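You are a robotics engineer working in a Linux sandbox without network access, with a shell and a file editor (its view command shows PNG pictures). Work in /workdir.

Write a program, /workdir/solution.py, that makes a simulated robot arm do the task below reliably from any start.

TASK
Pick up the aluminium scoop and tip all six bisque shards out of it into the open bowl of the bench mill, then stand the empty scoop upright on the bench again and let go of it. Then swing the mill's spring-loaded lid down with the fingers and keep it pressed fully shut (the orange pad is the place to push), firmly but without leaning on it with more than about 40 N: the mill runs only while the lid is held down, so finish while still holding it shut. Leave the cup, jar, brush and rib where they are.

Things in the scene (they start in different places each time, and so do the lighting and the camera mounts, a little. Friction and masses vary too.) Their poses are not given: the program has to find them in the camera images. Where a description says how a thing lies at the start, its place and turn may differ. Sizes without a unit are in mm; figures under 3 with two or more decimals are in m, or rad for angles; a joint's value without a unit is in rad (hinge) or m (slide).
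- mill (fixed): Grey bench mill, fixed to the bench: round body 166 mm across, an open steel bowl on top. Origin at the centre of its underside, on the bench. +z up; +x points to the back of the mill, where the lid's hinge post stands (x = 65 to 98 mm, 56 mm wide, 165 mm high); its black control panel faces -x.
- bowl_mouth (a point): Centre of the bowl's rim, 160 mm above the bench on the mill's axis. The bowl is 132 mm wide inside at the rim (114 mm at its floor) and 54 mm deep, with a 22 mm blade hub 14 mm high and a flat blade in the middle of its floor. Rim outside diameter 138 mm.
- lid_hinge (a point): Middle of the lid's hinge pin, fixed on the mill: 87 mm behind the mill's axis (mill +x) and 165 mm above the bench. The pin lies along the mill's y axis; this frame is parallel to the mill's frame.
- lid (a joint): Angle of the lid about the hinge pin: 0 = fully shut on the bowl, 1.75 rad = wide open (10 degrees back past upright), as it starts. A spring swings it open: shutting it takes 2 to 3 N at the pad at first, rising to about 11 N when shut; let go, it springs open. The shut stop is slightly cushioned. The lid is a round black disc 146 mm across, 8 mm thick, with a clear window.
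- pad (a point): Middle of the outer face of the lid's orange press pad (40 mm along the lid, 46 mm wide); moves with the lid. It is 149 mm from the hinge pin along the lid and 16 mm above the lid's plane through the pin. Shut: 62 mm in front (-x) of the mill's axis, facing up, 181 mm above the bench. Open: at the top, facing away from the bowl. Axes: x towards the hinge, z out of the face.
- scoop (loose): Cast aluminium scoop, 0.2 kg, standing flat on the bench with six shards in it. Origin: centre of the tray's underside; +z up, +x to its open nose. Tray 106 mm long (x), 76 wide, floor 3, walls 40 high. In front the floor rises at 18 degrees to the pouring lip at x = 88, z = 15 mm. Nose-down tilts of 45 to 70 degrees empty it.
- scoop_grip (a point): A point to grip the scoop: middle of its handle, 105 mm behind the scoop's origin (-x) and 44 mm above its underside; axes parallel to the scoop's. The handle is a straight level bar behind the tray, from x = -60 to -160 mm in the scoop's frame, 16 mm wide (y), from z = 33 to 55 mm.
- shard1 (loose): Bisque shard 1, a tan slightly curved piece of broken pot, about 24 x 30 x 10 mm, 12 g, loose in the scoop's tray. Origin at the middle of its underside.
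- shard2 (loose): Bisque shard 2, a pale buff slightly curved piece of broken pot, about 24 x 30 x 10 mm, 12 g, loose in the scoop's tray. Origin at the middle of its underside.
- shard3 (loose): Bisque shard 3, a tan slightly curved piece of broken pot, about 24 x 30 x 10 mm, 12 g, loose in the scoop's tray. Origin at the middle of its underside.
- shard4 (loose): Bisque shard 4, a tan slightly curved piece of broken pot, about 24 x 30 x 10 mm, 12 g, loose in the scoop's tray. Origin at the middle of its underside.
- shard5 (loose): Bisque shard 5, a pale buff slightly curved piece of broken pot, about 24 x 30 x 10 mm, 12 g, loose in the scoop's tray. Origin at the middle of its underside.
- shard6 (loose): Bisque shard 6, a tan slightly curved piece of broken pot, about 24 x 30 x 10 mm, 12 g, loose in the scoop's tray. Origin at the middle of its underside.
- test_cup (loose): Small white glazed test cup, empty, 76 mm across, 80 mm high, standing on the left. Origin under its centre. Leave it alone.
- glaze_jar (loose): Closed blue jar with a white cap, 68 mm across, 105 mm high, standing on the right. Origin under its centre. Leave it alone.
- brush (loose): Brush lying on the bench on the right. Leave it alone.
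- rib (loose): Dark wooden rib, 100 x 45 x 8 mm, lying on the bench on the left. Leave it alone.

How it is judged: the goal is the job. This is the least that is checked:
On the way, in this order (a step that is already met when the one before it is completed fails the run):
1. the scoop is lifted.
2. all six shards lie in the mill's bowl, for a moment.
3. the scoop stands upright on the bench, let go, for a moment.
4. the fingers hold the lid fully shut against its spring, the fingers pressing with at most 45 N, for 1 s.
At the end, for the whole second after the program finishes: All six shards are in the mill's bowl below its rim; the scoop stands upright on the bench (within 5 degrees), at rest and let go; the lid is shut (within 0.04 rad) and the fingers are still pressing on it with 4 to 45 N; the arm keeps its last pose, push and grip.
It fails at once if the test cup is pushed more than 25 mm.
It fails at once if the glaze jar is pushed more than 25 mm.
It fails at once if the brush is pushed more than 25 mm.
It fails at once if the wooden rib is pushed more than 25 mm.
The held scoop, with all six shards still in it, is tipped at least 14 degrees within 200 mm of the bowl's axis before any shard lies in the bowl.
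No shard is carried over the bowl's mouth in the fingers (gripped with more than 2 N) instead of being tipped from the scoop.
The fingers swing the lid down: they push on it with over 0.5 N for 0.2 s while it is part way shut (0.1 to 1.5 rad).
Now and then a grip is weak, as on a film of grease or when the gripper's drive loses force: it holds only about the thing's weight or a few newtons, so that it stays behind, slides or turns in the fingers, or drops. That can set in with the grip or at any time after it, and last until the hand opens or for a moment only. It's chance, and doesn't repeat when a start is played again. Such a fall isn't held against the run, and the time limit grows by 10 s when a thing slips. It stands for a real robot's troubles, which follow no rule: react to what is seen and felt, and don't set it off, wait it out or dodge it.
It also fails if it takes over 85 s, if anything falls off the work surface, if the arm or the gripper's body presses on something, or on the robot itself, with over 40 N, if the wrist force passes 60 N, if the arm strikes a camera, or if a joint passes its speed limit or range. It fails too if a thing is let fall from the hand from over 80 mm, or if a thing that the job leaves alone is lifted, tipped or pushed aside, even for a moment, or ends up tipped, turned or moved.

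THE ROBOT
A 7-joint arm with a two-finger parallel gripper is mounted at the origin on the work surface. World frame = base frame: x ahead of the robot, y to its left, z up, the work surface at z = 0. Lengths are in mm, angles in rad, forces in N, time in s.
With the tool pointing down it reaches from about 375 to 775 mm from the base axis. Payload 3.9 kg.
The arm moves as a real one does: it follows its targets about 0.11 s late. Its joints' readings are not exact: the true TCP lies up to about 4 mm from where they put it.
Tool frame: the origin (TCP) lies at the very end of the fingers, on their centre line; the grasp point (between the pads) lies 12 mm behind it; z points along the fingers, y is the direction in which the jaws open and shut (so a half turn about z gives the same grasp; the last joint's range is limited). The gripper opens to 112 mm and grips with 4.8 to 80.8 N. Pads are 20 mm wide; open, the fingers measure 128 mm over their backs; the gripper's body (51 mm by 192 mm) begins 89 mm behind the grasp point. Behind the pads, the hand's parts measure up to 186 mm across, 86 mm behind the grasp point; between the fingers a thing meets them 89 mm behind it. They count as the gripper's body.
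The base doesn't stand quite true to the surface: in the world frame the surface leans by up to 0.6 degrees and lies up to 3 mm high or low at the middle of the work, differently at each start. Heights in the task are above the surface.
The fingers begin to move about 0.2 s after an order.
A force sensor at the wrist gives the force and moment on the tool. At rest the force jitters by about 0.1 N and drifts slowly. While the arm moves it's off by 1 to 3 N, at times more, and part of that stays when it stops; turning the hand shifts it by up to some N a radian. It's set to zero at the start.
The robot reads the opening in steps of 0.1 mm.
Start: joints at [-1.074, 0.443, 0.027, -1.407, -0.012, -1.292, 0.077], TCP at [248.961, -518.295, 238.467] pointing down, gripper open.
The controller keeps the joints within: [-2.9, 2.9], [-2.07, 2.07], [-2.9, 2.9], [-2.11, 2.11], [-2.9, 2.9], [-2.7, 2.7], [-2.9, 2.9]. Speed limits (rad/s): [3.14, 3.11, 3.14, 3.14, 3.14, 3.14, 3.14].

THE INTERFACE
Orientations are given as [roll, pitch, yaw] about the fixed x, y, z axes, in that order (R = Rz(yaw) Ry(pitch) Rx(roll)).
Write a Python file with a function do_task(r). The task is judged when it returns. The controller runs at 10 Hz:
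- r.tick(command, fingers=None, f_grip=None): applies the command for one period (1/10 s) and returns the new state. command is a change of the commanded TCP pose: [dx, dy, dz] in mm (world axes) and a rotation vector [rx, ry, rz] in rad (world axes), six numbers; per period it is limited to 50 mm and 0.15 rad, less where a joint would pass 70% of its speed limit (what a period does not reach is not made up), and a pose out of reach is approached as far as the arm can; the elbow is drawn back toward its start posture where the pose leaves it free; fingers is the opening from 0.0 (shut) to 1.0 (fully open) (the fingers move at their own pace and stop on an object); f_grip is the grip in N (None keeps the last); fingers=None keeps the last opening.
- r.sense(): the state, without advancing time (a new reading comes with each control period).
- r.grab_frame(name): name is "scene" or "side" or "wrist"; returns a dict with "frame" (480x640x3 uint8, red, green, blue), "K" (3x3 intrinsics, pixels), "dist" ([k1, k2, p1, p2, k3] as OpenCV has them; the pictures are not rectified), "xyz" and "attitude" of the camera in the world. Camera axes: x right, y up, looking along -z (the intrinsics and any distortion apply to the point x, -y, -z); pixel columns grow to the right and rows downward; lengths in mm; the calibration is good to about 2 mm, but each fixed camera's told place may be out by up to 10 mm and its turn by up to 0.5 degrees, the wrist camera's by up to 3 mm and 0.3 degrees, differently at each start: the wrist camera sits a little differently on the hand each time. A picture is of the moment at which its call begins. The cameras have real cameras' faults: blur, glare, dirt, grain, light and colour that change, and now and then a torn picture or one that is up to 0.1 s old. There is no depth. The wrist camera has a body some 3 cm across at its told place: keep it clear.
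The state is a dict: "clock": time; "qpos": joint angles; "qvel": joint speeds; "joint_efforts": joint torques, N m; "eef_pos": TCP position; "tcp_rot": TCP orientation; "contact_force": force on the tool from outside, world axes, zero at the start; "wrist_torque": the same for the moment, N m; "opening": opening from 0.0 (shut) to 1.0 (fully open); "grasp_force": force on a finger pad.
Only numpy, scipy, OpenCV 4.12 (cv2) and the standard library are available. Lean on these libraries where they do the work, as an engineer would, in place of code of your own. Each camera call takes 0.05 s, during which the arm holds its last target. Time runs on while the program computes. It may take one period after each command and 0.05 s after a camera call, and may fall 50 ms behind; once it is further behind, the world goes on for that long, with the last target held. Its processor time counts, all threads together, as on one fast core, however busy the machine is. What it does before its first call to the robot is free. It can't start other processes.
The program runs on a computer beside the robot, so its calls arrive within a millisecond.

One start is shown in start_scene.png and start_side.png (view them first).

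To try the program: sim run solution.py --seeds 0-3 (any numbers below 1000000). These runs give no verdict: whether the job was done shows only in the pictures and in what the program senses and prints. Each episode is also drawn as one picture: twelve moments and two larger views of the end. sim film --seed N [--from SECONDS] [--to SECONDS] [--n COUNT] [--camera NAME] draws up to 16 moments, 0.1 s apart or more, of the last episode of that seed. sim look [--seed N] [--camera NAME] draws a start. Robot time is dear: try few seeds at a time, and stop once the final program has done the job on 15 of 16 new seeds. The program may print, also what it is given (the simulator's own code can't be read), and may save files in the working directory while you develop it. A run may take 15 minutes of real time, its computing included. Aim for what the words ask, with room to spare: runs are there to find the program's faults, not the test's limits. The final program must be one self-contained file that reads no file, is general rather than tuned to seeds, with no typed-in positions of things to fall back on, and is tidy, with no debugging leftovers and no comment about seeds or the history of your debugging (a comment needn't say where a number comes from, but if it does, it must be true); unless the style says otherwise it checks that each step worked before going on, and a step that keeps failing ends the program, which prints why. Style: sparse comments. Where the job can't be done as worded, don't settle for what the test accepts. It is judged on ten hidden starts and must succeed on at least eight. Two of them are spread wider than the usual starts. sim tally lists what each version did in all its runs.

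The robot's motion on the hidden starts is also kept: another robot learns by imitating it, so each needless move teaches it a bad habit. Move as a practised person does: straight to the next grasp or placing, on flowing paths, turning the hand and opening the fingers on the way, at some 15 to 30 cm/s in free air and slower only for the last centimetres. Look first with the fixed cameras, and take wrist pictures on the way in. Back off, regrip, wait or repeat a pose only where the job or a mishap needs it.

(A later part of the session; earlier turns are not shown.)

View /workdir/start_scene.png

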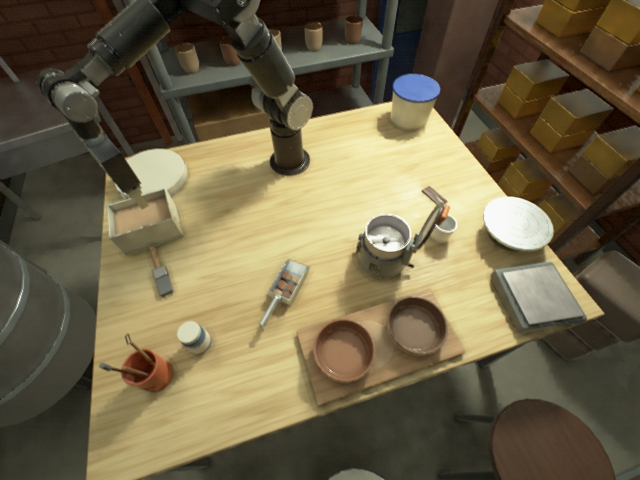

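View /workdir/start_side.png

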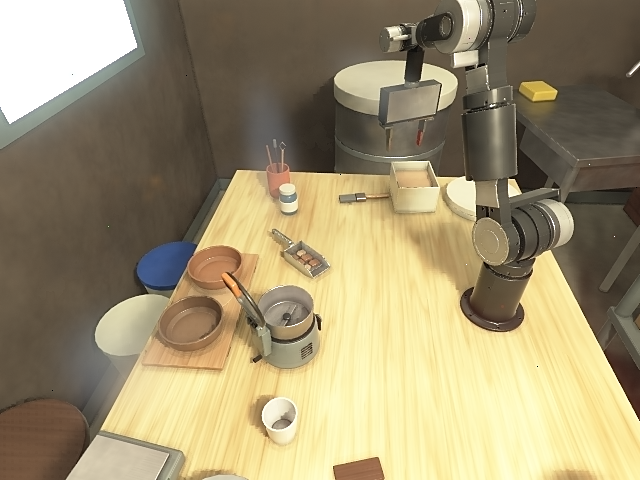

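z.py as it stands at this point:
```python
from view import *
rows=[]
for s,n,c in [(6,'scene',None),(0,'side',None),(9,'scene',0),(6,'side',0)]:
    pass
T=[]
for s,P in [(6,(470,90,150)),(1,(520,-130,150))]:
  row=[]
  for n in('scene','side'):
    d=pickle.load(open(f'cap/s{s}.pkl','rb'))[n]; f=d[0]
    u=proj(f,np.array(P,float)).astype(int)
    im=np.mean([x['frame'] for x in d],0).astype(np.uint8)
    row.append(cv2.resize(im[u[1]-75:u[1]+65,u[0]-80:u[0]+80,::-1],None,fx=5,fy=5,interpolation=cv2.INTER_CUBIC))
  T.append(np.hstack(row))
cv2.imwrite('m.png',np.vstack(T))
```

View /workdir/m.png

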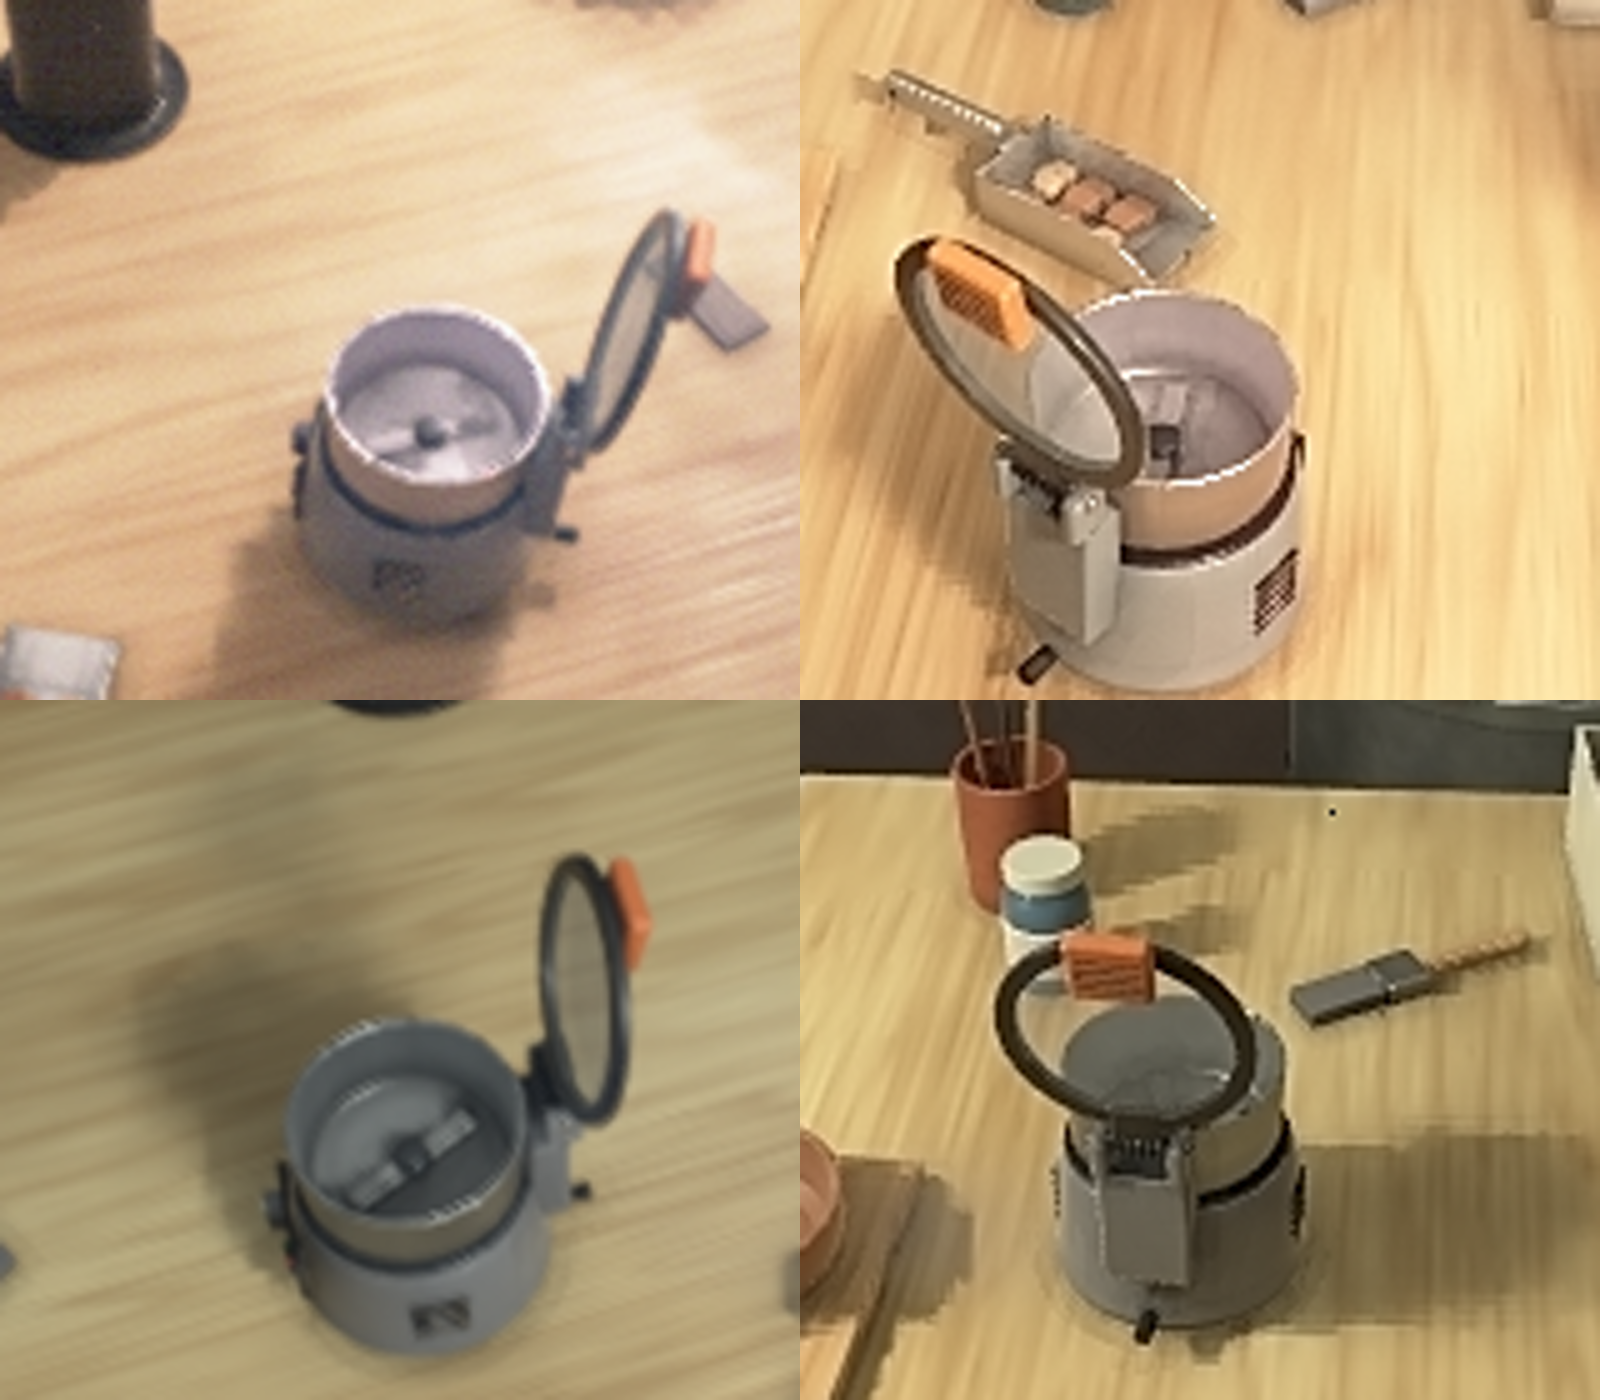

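```bash
cd /workdir; cat > per.py <<'E'
import cv2
import numpy as np
from scipy.optimize import least_squares
from scipy.spatial.transform import Rotation as Rot

cv2.setNumThreads(1)

RIM_Z = 160.0
HINGE = np.array([87.0, 0.0, 165.0])
LID_OPEN = 1.75
WORK_X, WORK_Y = (230, 830), (-480, 480)


def rz(a):
    return Rot.from_euler("z", a).as_matrix()


def wrap(a):
    return (a + np.pi) % (2 * np.pi) - np.pi


def place(pose, pts):
    """Points of a thing standing at pose (x, y, yaw), in the world. Poses may be stacked."""
    pose, pts = np.asarray(pose, np.float32), np.asarray(pts, np.float32)
    x, y, a = (pose[..., i, None] if pts.ndim > 1 else pose[..., i] for i in range(3))
    c, s = np.cos(a), np.sin(a)
    X = x + c * pts[..., 0] - s * pts[..., 1]
    Y = y + s * pts[..., 0] + c * pts[..., 1]
    return np.stack([X, Y, np.broadcast_to(pts[..., 2], X.shape)], -1)


def on_lid(angle, along, out, across=0.0):
    """Point of the lid in the mill's frame."""
    c, s = np.cos(angle), np.sin(angle)
    return HINGE + np.stack(np.broadcast_arrays(-along * c + out * s, across, along * s + out * c), -1)


def outline(*curves, step=6.0):
    """Evenly spaced edge points of some polylines, and a second point just along the edge for each."""
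    pts, ahead = [], []
    for curve in curves:
        curve = np.asarray(curve, float)
        for a, b in zip(curve[:-1], curve[1:]):
            length = np.linalg.norm(b - a)
            n = max(1, round(length / step))
            p = a + (np.arange(n)[:, None] + 0.5) / n * (b - a)
            pts.append(p)
            ahead.append(p + (b - a) / length)
    return np.vstack(pts), np.vstack(ahead)


TURN = np.linspace(0, 2 * np.pi, 41)


def ring(radius, z):
    return np.c_[radius * np.cos(TURN), radius * np.sin(TURN), np.full_like(TURN, z)]


def lid_ring(radius):
    return on_lid(LID_OPEN, 87 + radius * np.cos(TURN), 0.0, radius * np.sin(TURN))


RIM = outline(ring(68, RIM_Z), step=12)
MILL = outline(ring(68, RIM_Z), ring(68, RIM_Z), lid_ring(74), lid_ring(60), step=12)
PAD = np.array([on_lid(LID_OPEN, a, 12, b) for a in (137, 149, 161) for b in (-14, 0, 14)])
SCOOP = outline([(88, 38, 17), (53, 38, 40), (-53, 38, 40), (-53, -38, 40), (53, -38, 40), (88, -38, 17), (88, 38, 17)],
                [(-60, 8, 52), (-160, 8, 52), (-160, -8, 52), (-60, -8, 52)])
LOAD = np.array([(x, y, 12) for x in (-28, -14, 0, 14, 28) for y in (-14, 0, 14)])


class View:
    """One calibrated picture, with its edge field and a map of what is redder than the bench."""

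    def __init__(self, shots, blur=1.0):
        shot = shots[0]
        self.K, self.dist = np.asarray(shot["K"], float), np.asarray(shot["dist"], float)
        self.xyz = np.asarray(shot["xyz"], float)
        self.R = Rot.from_euler("xyz", shot["attitude"]).as_matrix() * [1, -1, -1]
        frames = [s["frame"] for s in shots]
        if len(frames) == 3:
            a, b, c = frames
            frames = [np.maximum(np.minimum(a, b), np.minimum(np.maximum(a, b), c))]
        self.rgb = frames[0]
        log = cv2.log(cv2.GaussianBlur(self.rgb.astype(np.float32), (0, 0), blur) + 12)
        self.log = log
        feat = cv2.transform(log, np.float32([[0.3, 0.5, 0.2], [1, 0.5, -1.5], [1.5, -1.5, 0]]))
        gx, gy = cv2.Sobel(feat, -1, 1, 0), cv2.Sobel(feat, -1, 0, 1)
        ones = np.ones((1, 3), np.float32)
        xx, yy, xy = (cv2.transform(a * b, ones) for a, b in ((gx, gx), (gy, gy), (gx, gy)))
        energy = xx + yy
        scale = energy + max(0.05, 6 * float(np.median(energy[::8, ::8])))
        self.edges = cv2.merge([(xx - yy) / scale, 2 * xy / scale])
        self.red = feat[..., 2] - 0.3 * feat[..., 1]
        ...

    def project(self, pts, shift=0.0, turn=None):
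        R = self.R if turn is None else Rot.from_rotvec(turn).as_matrix() @ self.R
        kind = pts.dtype
        c = (pts - (self.xyz + shift).astype(kind)) @ R.astype(kind)
        x, y = c[..., 0] / c[..., 2], c[..., 1] / c[..., 2]
        r2 = np.minimum(x * x + y * y, 2)
        k = 1 + r2 * (float(self.dist[0]) + r2 * float(self.dist[1]))
        return np.stack([x * k * float(self.K[0, 0]) + float(self.K[0, 2]),
                         y * k * float(self.K[1, 1]) + float(self.K[1, 2])], -1)

    def sample(self, image, uv):
        uv = np.asarray(uv, np.float32)
        return cv2.remap(image, uv.reshape(-1, uv.shape[-2], 2), None, cv2.INTER_LINEAR)

    def edge_score(self, model, poses):
        uv, ahead = (self.project(place(poses, p)) for p in model)
        tx, ty = (ahead - uv)[..., 0], (ahead - uv)[..., 1]
        e = self.sample(self.edges, uv)
        return ((e[..., 0] * (ty * ty - tx * tx) - e[..., 1] * 2 * tx * ty) / (tx * tx + ty * ty + 1e-9)).mean(-1)
E
cat > z.py <<'E'
from per import *
import pickle
T=[]
for s in (0,4,7,8):
  row=[]
  for n in('scene','side'):
    v=View(pickle.load(open(f'cap/s{s}.pkl','rb'))[n])
    row.append(np.clip(np.linalg.norm(v.edges,axis=2)*255,0,255)[150:450,140:540])
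    row.append(np.clip((v.red-np.median(v.red[250:350,250:400]))*300+80,0,255)[150:450,140:540])
  T.append(np.hstack(row))
cv2.imwrite('m.png',np.vstack(T))
E
python3 z.py
```

View /workdir/m.png

```text
[ WARN:0@0.572] global loadsave.cpp:1063 imwrite_ Unsupported depth image for selected encoder is fallbacked to CV_8U.
```

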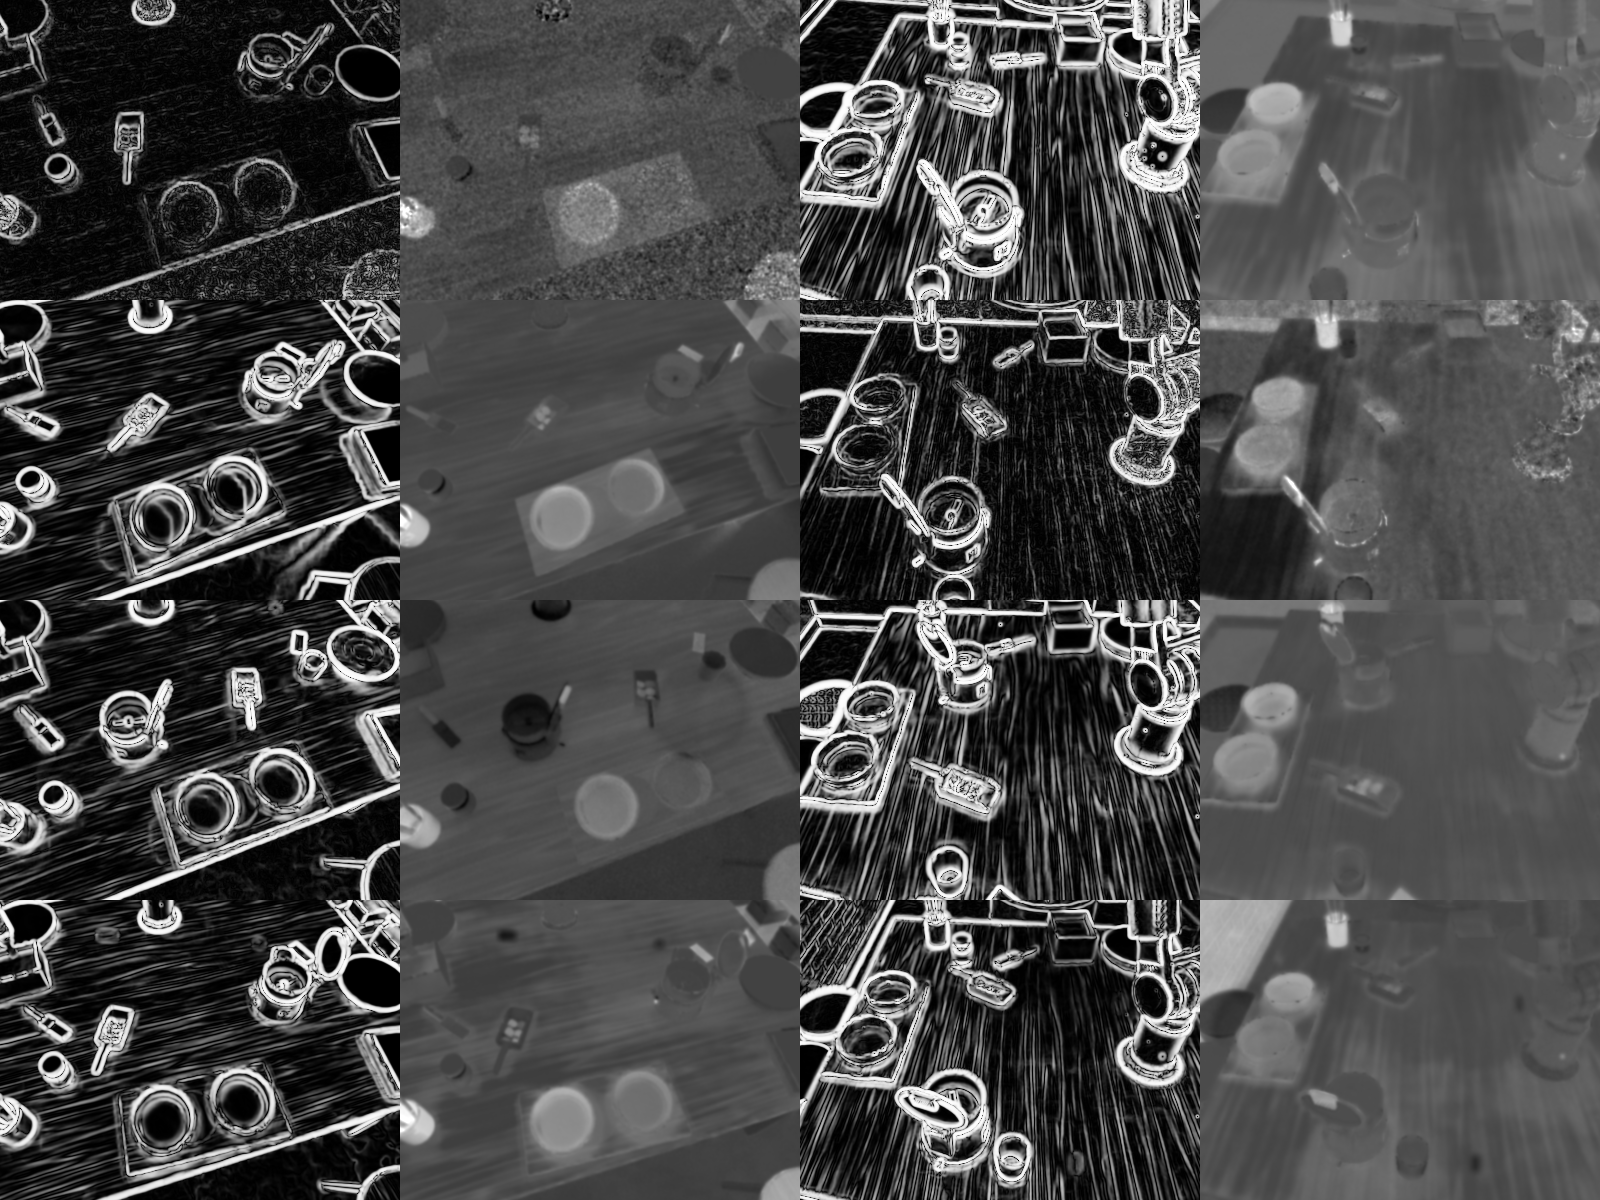

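```bash
cd /workdir; python3 - <<'E'
s=open('per.py').read()
i=s.index('class View:')
s=s[:i]+'''def edge_field(feat):
    """Contrast-normalised edge strength times (cos, sin) of twice the gradient's angle."""
    gx, gy = cv2.Sobel(feat, -1, 1, 0), cv2.Sobel(feat, -1, 0, 1)
    ones = np.ones((1, 3), np.float32)
    xx, yy, xy = (cv2.transform(a * b, ones) for a, b in ((gx, gx), (gy, gy), (gx, gy)))
    energy = xx + yy
    scale = cv2.sqrt((energy + 0.02) * (cv2.blur(energy, (11, 11)) + 0.3 * energy + 0.25))
    return cv2.merge([(xx - yy) / scale, 2 * xy / scale])


class View:
    """One calibrated picture, with its edge field."""

    def __init__(self, shots):
        shot = shots[0]
        self.K, self.dist = np.asarray(shot["K"], float), np.asarray(shot["dist"], float)
        self.xyz = np.asarray(shot["xyz"], float)
        self.R = Rot.from_euler("xyz", shot["attitude"]).as_matrix() * [1, -1, -1]
        self.rgb = shot["frame"]
        if len(shots) == 3:
            a, b, c = (s["frame"] for s in shots)
            self.rgb = np.maximum(np.minimum(a, b), np.minimum(np.maximum(a, b), c))
        log = cv2.log(cv2.GaussianBlur(self.rgb.astype(np.float32), (5, 5), 0.9) + 12)
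        # Channels: brightness, yellowness, redness.
        self.feat = cv2.transform(log, np.float32([[0.3, 0.5, 0.2], [1, 1, -2], [2, -2, 0]]))
        self.edges = edge_field(self.feat)

    def project(self, pts, shift=0.0, turn=None):
        R = self.R if turn is None else Rot.from_rotvec(turn).as_matrix() @ self.R
        c = (pts - (self.xyz + shift).astype(pts.dtype)) @ R.astype(pts.dtype)
        x, y = c[..., 0] / c[..., 2], c[..., 1] / c[..., 2]
        r2 = np.minimum(x * x + y * y, 2)
        k = 1 + r2 * (float(self.dist[0]) + r2 * float(self.dist[1]))
        return np.stack([x * k * float(self.K[0, 0]) + float(self.K[0, 2]),
                         y * k * float(self.K[1, 1]) + float(self.K[1, 2])], -1)

    def sample(self, image, pts):
        return cv2.remap(image, self.project(pts.astype(np.float32)), None, cv2.INTER_LINEAR)

    def match(self, model, poses):
        """How well the model's edges lie on the picture's, for each pose."""
        mid = poses.mean(0) if np.ptp(poses[:, 2]) < 0.5 else poses
        tx, ty = np.moveaxis(self.project(place(mid, model[1])) - self.project(place(mid, model[0])), -1, 0)
        e = self.sample(self.edges, place(poses, model[0]))
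        return ((e[..., 0] * (ty * ty - tx * tx) - e[..., 1] * (2 * tx * ty)) / (tx * tx + ty * ty + 1e-9)).mean(-1)

    def fit(self, model, pose, reach=12.0, swing=0.1):
        """Best pose near the given one, and its score."""
        for n in (4, 2, 2):
            g = np.linspace(-1, 1, 2 * n + 1)
            poses = pose + np.stack(np.meshgrid(g * reach, g * reach, np.linspace(-swing, swing, 5)), -1).reshape(-1, 3)
            score = self.match(model, poses)
            pose = poses[score.argmax()]
            reach, swing = reach / n * 0.9, swing * 0.45
        return pose, float(score.max())

    def plan(self, z):
        """The features as seen from straight above, on the plane at height z."""
        return self.sample(self.feat, np.dstack([GRID, np.full(GRID.shape[:2], z)]))


def sweep(views, model, z, yaws, count):
    """Likeliest poses of a model that is nearly flat at height z, over the whole work area."""
    half = int(np.linalg.norm(model[0][:, :2], axis=1).max() / CELL) + 2
    fields = [cv2.split(cv2.GaussianBlur(edge_field(v.plan(z)), (0, 0), 0.7)) for v in views]
    maps = []
    for yaw in yaws:
        p, q = (place((0, 0, yaw), m)[:, :2] for m in model)
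        cell = tuple(np.round(p / CELL + half).astype(int).T)
        angle = 2 * np.arctan2(*(q - p).T)
        kernels = np.zeros((2, 2 * half + 1, 2 * half + 1), np.float32)
        np.add.at(kernels[0], cell, -np.cos(angle) / len(p))
        np.add.at(kernels[1], cell, -np.sin(angle) / len(p))
        # Dilation lets the cameras disagree by their calibration error.
        maps.append(sum(cv2.dilate(sum(cv2.filter2D(f, -1, k) for f, k in zip(field, kernels)), np.ones((5, 5)))
                        for field in fields))
    best, which = cv2.GaussianBlur(np.max(maps, 0), (3, 3), 0), np.argmax(maps, 0)
    found = []
    for _ in range(count):
        i, j = np.unravel_index(best.argmax(), best.shape)
        found.append(np.array([*GRID[i, j], yaws[which[i, j]]]))
        best[max(i - 8, 0):i + 9, max(j - 8, 0):j + 9] = -1
    return found


def redness(view, pts):
    f = view.sample(view.feat, pts)
    return f[..., 2].mean(-1)


def find_mill(views):
    best = None
    for guess in sweep(views, RIM, RIM_Z, [0.0], 4):
        rims = [v.fit(RIM, guess, 14, 0)[0] for v in views]
        yaws = np.arange(0, 2 * np.pi, 0.04)
        score = 0
        for v, rim in zip(views, rims):
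            poses = np.c_[np.tile(rim[:2], (len(yaws), 1)), yaws]
            red = redness(v, place(poses, PAD))
            score = score + v.match(MILL, poses) + 0.5 * np.clip(red - np.median(red), 0, 0.6)
        if best is None or score.max() > best[0]:
            best = score.max(), [np.array([*rim[:2], yaws[score.argmax()]]) for rim in rims]
        print('  m',guess.round(),score.max().round(2))
    return [v.fit(MILL, pose, 4, 0.06) for v, pose in zip(views, best[1])]


def find_scoop(views, mill):
    best = None
    for guess in sweep(views, SCOOP, 42, np.arange(0, 2 * np.pi, np.pi / 24), 5):
        if np.linalg.norm(guess[:2] - mill[:2]) < 120:
            continue
        fits = [v.fit(SCOOP, guess, 14, 0.12) for v in views]
        score = sum(s for _, s in fits)
        print('  s',guess.round(),np.round([s for _,s in fits],2))
        if best is None or score > best[0]:
            best = score, fits
    return best[1]
'''
s=s.replace("WORK_X, WORK_Y = (230, 830), (-480, 480)","CELL = 3.0\nGRID = np.dstack(np.meshgrid(np.arange(200, 850, CELL), np.arange(-520, 520, CELL), indexing=\"ij\"))")
open('per.py','w').write(s)
E
cat > z.py <<'E'
from per import *
import pickle,time
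T=[]
def crop(v,model,pose,c):
    u=v.project(place(pose,np.array(c,float))).astype(int)
    im=cv2.getRectSubPix(v.rgb[...,::-1].copy(),(110,110),tuple(map(float,u)))
    im=cv2.resize(im,None,fx=2,fy=2,interpolation=cv2.INTER_CUBIC)
    for p in v.project(place(pose,model[0])):
        q=((p-u+54.5+.5)*2-.5).round().astype(int)
        if 0<=q.min() and q.max()<220: im[q[1],q[0]]=(0,255,0)
    return im
for s in range(16):
    d=pickle.load(open(f'cap/s{s}.pkl','rb'));t=time.time()
    V=[View(d[n]) for n in('scene','side')]
    m=find_mill(V);t1=time.time(); sc=find_scoop(V,m[0][0])
    print(s,round(t1-t,2),round(time.time()-t1,2),*[(np.round(p*[1,1,57.3]).tolist(),round(k,2)) for p,k in m+sc])
    T.append(np.hstack([crop(v,MILL,p,(40,0,210)) for v,(p,_) in zip(V,m)]+[crop(v,SCOOP,p,(-30,0,30)) for v,(p,_) in zip(V,sc)]))
cv2.imwrite('m.png',np.vstack([np.hstack(T[k:k+2]) for k in range(0,16,2)]))
E
python3 z.py
```

View /workdir/m.png

```text
  m [449. 296.   0.] 1.62
  m [476. 284.   0.] 1.29
  m [452. 323.   0.] 1.17
  m [779.   2.   0.] 0.7
  s [ 545. -211.    3.] [0.85 0.58]
  s [ 572. -217.    3.] [0.68 0.57]
  s [809. 509.   3.] [0.17 0.23]
  s [ 515. -199.    6.] [0.39 0.27]
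  s [527. 476.   5.] [0.36 0.23]
0 0.09 0.82 ([443.0, 302.0, 44.0], 0.66) ([455.0, 294.0, 47.0], 0.67) ([546.0, -214.0, 166.0], 0.85) ([551.0, -208.0, 168.0], 0.58)
  m [ 554. -145.    0.] 1.95
  m [ 581. -154.    0.] 1.59
  m [794. 203.   0.] 0.8
  m [ 551. -118.    0.] 1.99
  s [608. 203.   2.] [0.78 0.79]
  s [620. 176.   2.] [0.76 0.63]
  s [581. 224.   2.] [0.42 0.6 ]
  s [821. 509.   3.] [0.14 0.26]
  s [641. 149.   2.] [0.53 0.4 ]
1 0.07 0.7 ([549.0, -141.0, 83.0], 0.85) ([540.0, -135.0, 82.0], 0.68) ([610.0, 197.0, 131.0], 0.78) ([598.0, 201.0, 132.0], 0.79)
  m [509. 299.   0.] 1.73
  m [536. 290.   0.] 1.18
  m [509. 326.   0.] 1.15
  m [830. -94.   0.] 0.61
  s [ 521. -169.    2.] [0.79 0.7 ]
  s [ 527. -196.    2.] [0.79 0.57]
  s [809. 503.   3.] [0.19 0.21]
  s [ 506. -142.    2.] [0.46 0.55]
  s [ 716. -496.    5.] [0.19 0.19]
2 0.06 0.71 ([502.0, 299.0, 48.0], 0.79) ([519.0, 301.0, 50.0], 0.62) ([514.0, -179.0, 133.0], 0.79) ([523.0, -170.0, 134.0], 0.7)
  m [ 581. -292.    0.] 1.82
  m [779. 188.   0.] 0.7
  m [ 608. -283.    0.] 1.27
  m [788. 155.   0.] 0.73
  s [506. 287.   2.] [0.76 0.68]
  s [527. 260.   2.] [0.75 0.55]
  s [485. 320.   5.] [0.24 0.39]
  s [533. 287.   2.] [0.76 0.62]
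  s [815. 506.   3.] [0.08 0.24]
3 0.06 0.75 ([583.0, -291.0, 67.0], 0.79) ([580.0, -297.0, 67.0], 0.61) ([515.0, 280.0, 133.0], 0.76) ([511.0, 284.0, 135.0], 0.68)
  m [515. 299.   0.] 1.68
  m [542. 287.   0.] 1.3
  m [512. 326.   0.] 1.3
  m [755. 146.   0.] 0.78
  s [ 479. -142.    2.] [0.83 0.61]
  s [809. 500.   3.] [0.2  0.25]
  s [ 464. -115.    2.] [0.73 0.61]
  s [836. 512.   3.] [0.13 0.19]
  s [782. 506.   3.] [0.26 0.25]
4 0.08 0.79 ([507.0, 302.0, 43.0], 0.72) ([518.0, 296.0, 44.0], 0.67) ([468.0, -139.0, 128.0], 0.83) ([480.0, -133.0, 129.0], 0.61)
  m [ 527. -244.    0.] 1.56
  m [782. -40.   0.] 0.92
  m [782. 161.   0.] 0.87
  m [758. 188.   0.] 0.62
  s [569. 137.   2.] [0.79 0.76]
  s [809. 506.   3.] [0.23 0.23]
  s [584. 110.   2.] [0.71 0.48]
  s [782. 509.   3.] [0.2  0.21]
  s [554. 164.   2.] [0.47 0.67]
5 0.06 0.82 ([530.0, -249.0, 53.0], 0.69) ([527.0, -238.0, 54.0], 0.58) ([571.0, 134.0, 126.0], 0.79) ([571.0, 141.0, 127.0], 0.76)
  m [491.  98.   0.] 1.8
  m [788. 185.   0.] 0.72
  m [518.  89.   0.] 1.24
  m [548. 512.   0.] 0.61
  s [ 587. -199.    3.] [0.83 0.61]
  s [ 560. -184.    3.] [0.54 0.61]
  s [818. 515.   3.] [0.2  0.18]
  s [ 614. -202.    3.] [0.58 0.36]
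  s [ 587. -172.    2.] [0.82 0.56]
6 0.07 0.86 ([494.0, 101.0, 62.0], 0.82) ([493.0, 102.0, 57.0], 0.7) ([584.0, -192.0, 152.0], 0.83) ([579.0, -197.0, 153.0], 0.61)
  m [ 548. -217.    0.] 1.51
  m [ 575. -220.    0.] 1.14
  m [ 845. -100.    0.] 0.68
  m [785. 218.   0.] 0.66
  s [509. 191.   3.] [0.82 0.62]
  s [536. 182.   3.] [0.59 0.58]
  s [818. 512.   3.] [0.19 0.25]
  s [482. 200.   6.] [0.36 0.32]
  s [623. 188.   6.] [0.34 0.3 ]
7 0.07 0.86 ([543.0, -214.0, 49.0], 0.62) ([554.0, -217.0, 52.0], 0.6) ([506.0, 192.0, 159.0], 0.82) ([514.0, 185.0, 161.0], 0.62)
  m [542. 281.   0.] 1.83
  m [767. -91.   0.] 0.93
  m [587. 263.   0.] 0.62
  m [785. 113.   0.] 0.55
  s [ 521. -274.    3.] [0.78 0.32]
  s [ 494. -259.    3.] [0.77 0.41]
  s [809. 500.   3.] [0.22 0.18]
  s [836. 497.   3.] [0.22 0.22]
  s [587. 515.   0.] [0.12 0.12]
8 0.08 0.86 ([550.0, 278.0, 77.0], 0.88) ([529.0, 276.0, 75.0], 0.65) ([510.0, -271.0, 153.0], 0.77) ([483.0, -278.0, 152.0], 0.41)
  m [ 590. -274.    0.] 1.91
  m [ 617. -274.    0.] 1.26
  m [ 593. -247.    0.] 1.2
  m [788. 191.   0.] 0.87
  s [557. 230.   3.] [0.74 0.74]
  s [812. 512.   3.] [0.2  0.23]
  s [584. 227.   3.] [0.69 0.7 ]
  s [785. 515.   3.] [0.18 0.23]
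  s [839. 512.   3.] [0.14 0.22]
9 0.08 0.86 ([586.0, -278.0, 79.0], 0.84) ([589.0, -250.0, 76.0], 0.65) ([560.0, 226.0, 169.0], 0.74) ([559.0, 241.0, 171.0], 0.74)
  m [554. 197.   0.] 1.78
  m [581. 191.   0.] 1.04
  m [575. 164.   0.] 1.06
  m [545. 224.   0.] 1.54
  s [ 500. -148.    3.] [0.88 0.64]
  s [ 527. -151.    3.] [0.86 0.49]
  s [ 473. -145.    3.] [0.56 0.5 ]
  s [815. 503.   3.] [0.18 0.13]
  s [491. 425.   5.] [0.16 0.24]
10 0.08 0.87 ([558.0, 200.0, 49.0], 0.79) ([554.0, 201.0, 47.0], 0.63) ([505.0, -151.0, 172.0], 0.88) ([501.0, -143.0, 174.0], 0.64)
  m [593.  86.   0.] 1.79
  m [620.  83.   0.] 1.3
  m [614.  56.   0.] 0.97
  m [773. 215.   0.] 0.76
  s [ 434. -277.    2.] [0.77 0.6 ]
  s [809. 497.   3.] [0.14 0.3 ]
  s [ 422. -250.    2.] [0.66 0.59]
  s [776. 515.   0.] [0.26 0.28]
  s [836. 509.   3.] [0.24 0.3 ]
11 0.08 0.85 ([589.0, 82.0, 44.0], 0.78) ([600.0, 94.0, 47.0], 0.59) ([426.0, -277.0, 123.0], 0.77) ([438.0, -271.0, 125.0], 0.6)
  m [ 467. -130.    0.] 1.74
  m [779. -13.   0.] 0.8
  m [752. 182.   0.] 0.77
  m [ 500. -145.    0.] 1.08
  s [548. 281.   2.] [0.71 0.85]
  s [575. 257.   2.] [0.71 0.62]
  s [524. 311.   5.] [0.28 0.51]
  s [818. 509.   3.] [0.2  0.21]
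  s [ 704. -133.    5.] [0.21 0.45]
12 0.08 0.91 ([470.0, -127.0, 46.0], 0.72) ([467.0, -129.0, 50.0], 0.7) ([560.0, 267.0, 131.0], 0.71) ([550.0, 278.0, 132.0], 0.85)
  m [ 515. -241.    0.] 1.8
  m [752. 182.   0.] 0.85
  m [776. -10.   0.] 0.84
  m [728. 209.   0.] 0.7
  s [419. 335.   3.] [0.69 0.78]
  s [815. 506.   3.] [0.19 0.22]
  s [449. 320.   3.] [0.67 0.57]
  s [788. 509.   3.] [0.19 0.22]
  s [842. 506.   3.] [0.16 0.27]
13 0.08 0.91 ([519.0, -239.0, 53.0], 0.75) ([516.0, -242.0, 51.0], 0.64) ([428.0, 332.0, 155.0], 0.69) ([421.0, 330.0, 156.0], 0.78)
  m [ 449. -304.    0.] 1.6
  m [ 476. -319.    0.] 1.17
  m [761. 242.   0.] 0.7
  m [782. 215.   0.] 0.96
  s [467. 263.   3.] [0.73 0.73]
  s [494. 260.   3.] [0.58 0.74]
  s [812. 512.   3.] [0.21 0.18]
  s [434. 260.   0.] [0.37 0.39]
  s [785. 506.   3.] [0.21 0.2 ]
14 0.09 0.81 ([444.0, -302.0, 83.0], 0.72) ([454.0, -317.0, 80.0], 0.52) ([469.0, 263.0, 179.0], 0.73) ([470.0, 261.0, 178.0], 0.73)
  m [428. 284.   0.] 2.01
  m [767. -34.   0.] 0.79
  m [734. 158.   0.] 0.78
  m [782.  -7.   0.] 1.02
  s [ 461. -283.    2.] [0.73 0.56]
  s [818. 515.   3.] [0.18 0.27]
  s [ 440. -256.    2.] [0.44 0.56]
  s [845. 512.   3.] [0.17 0.35]
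  s [ 470. -310.    2.] [0.61 0.29]
15 0.08 0.84 ([430.0, 279.0, 45.0], 0.82) ([424.0, 288.0, 42.0], 0.66) ([459.0, -286.0, 132.0], 0.73) ([446.0, -275.0, 134.0], 0.56)
```

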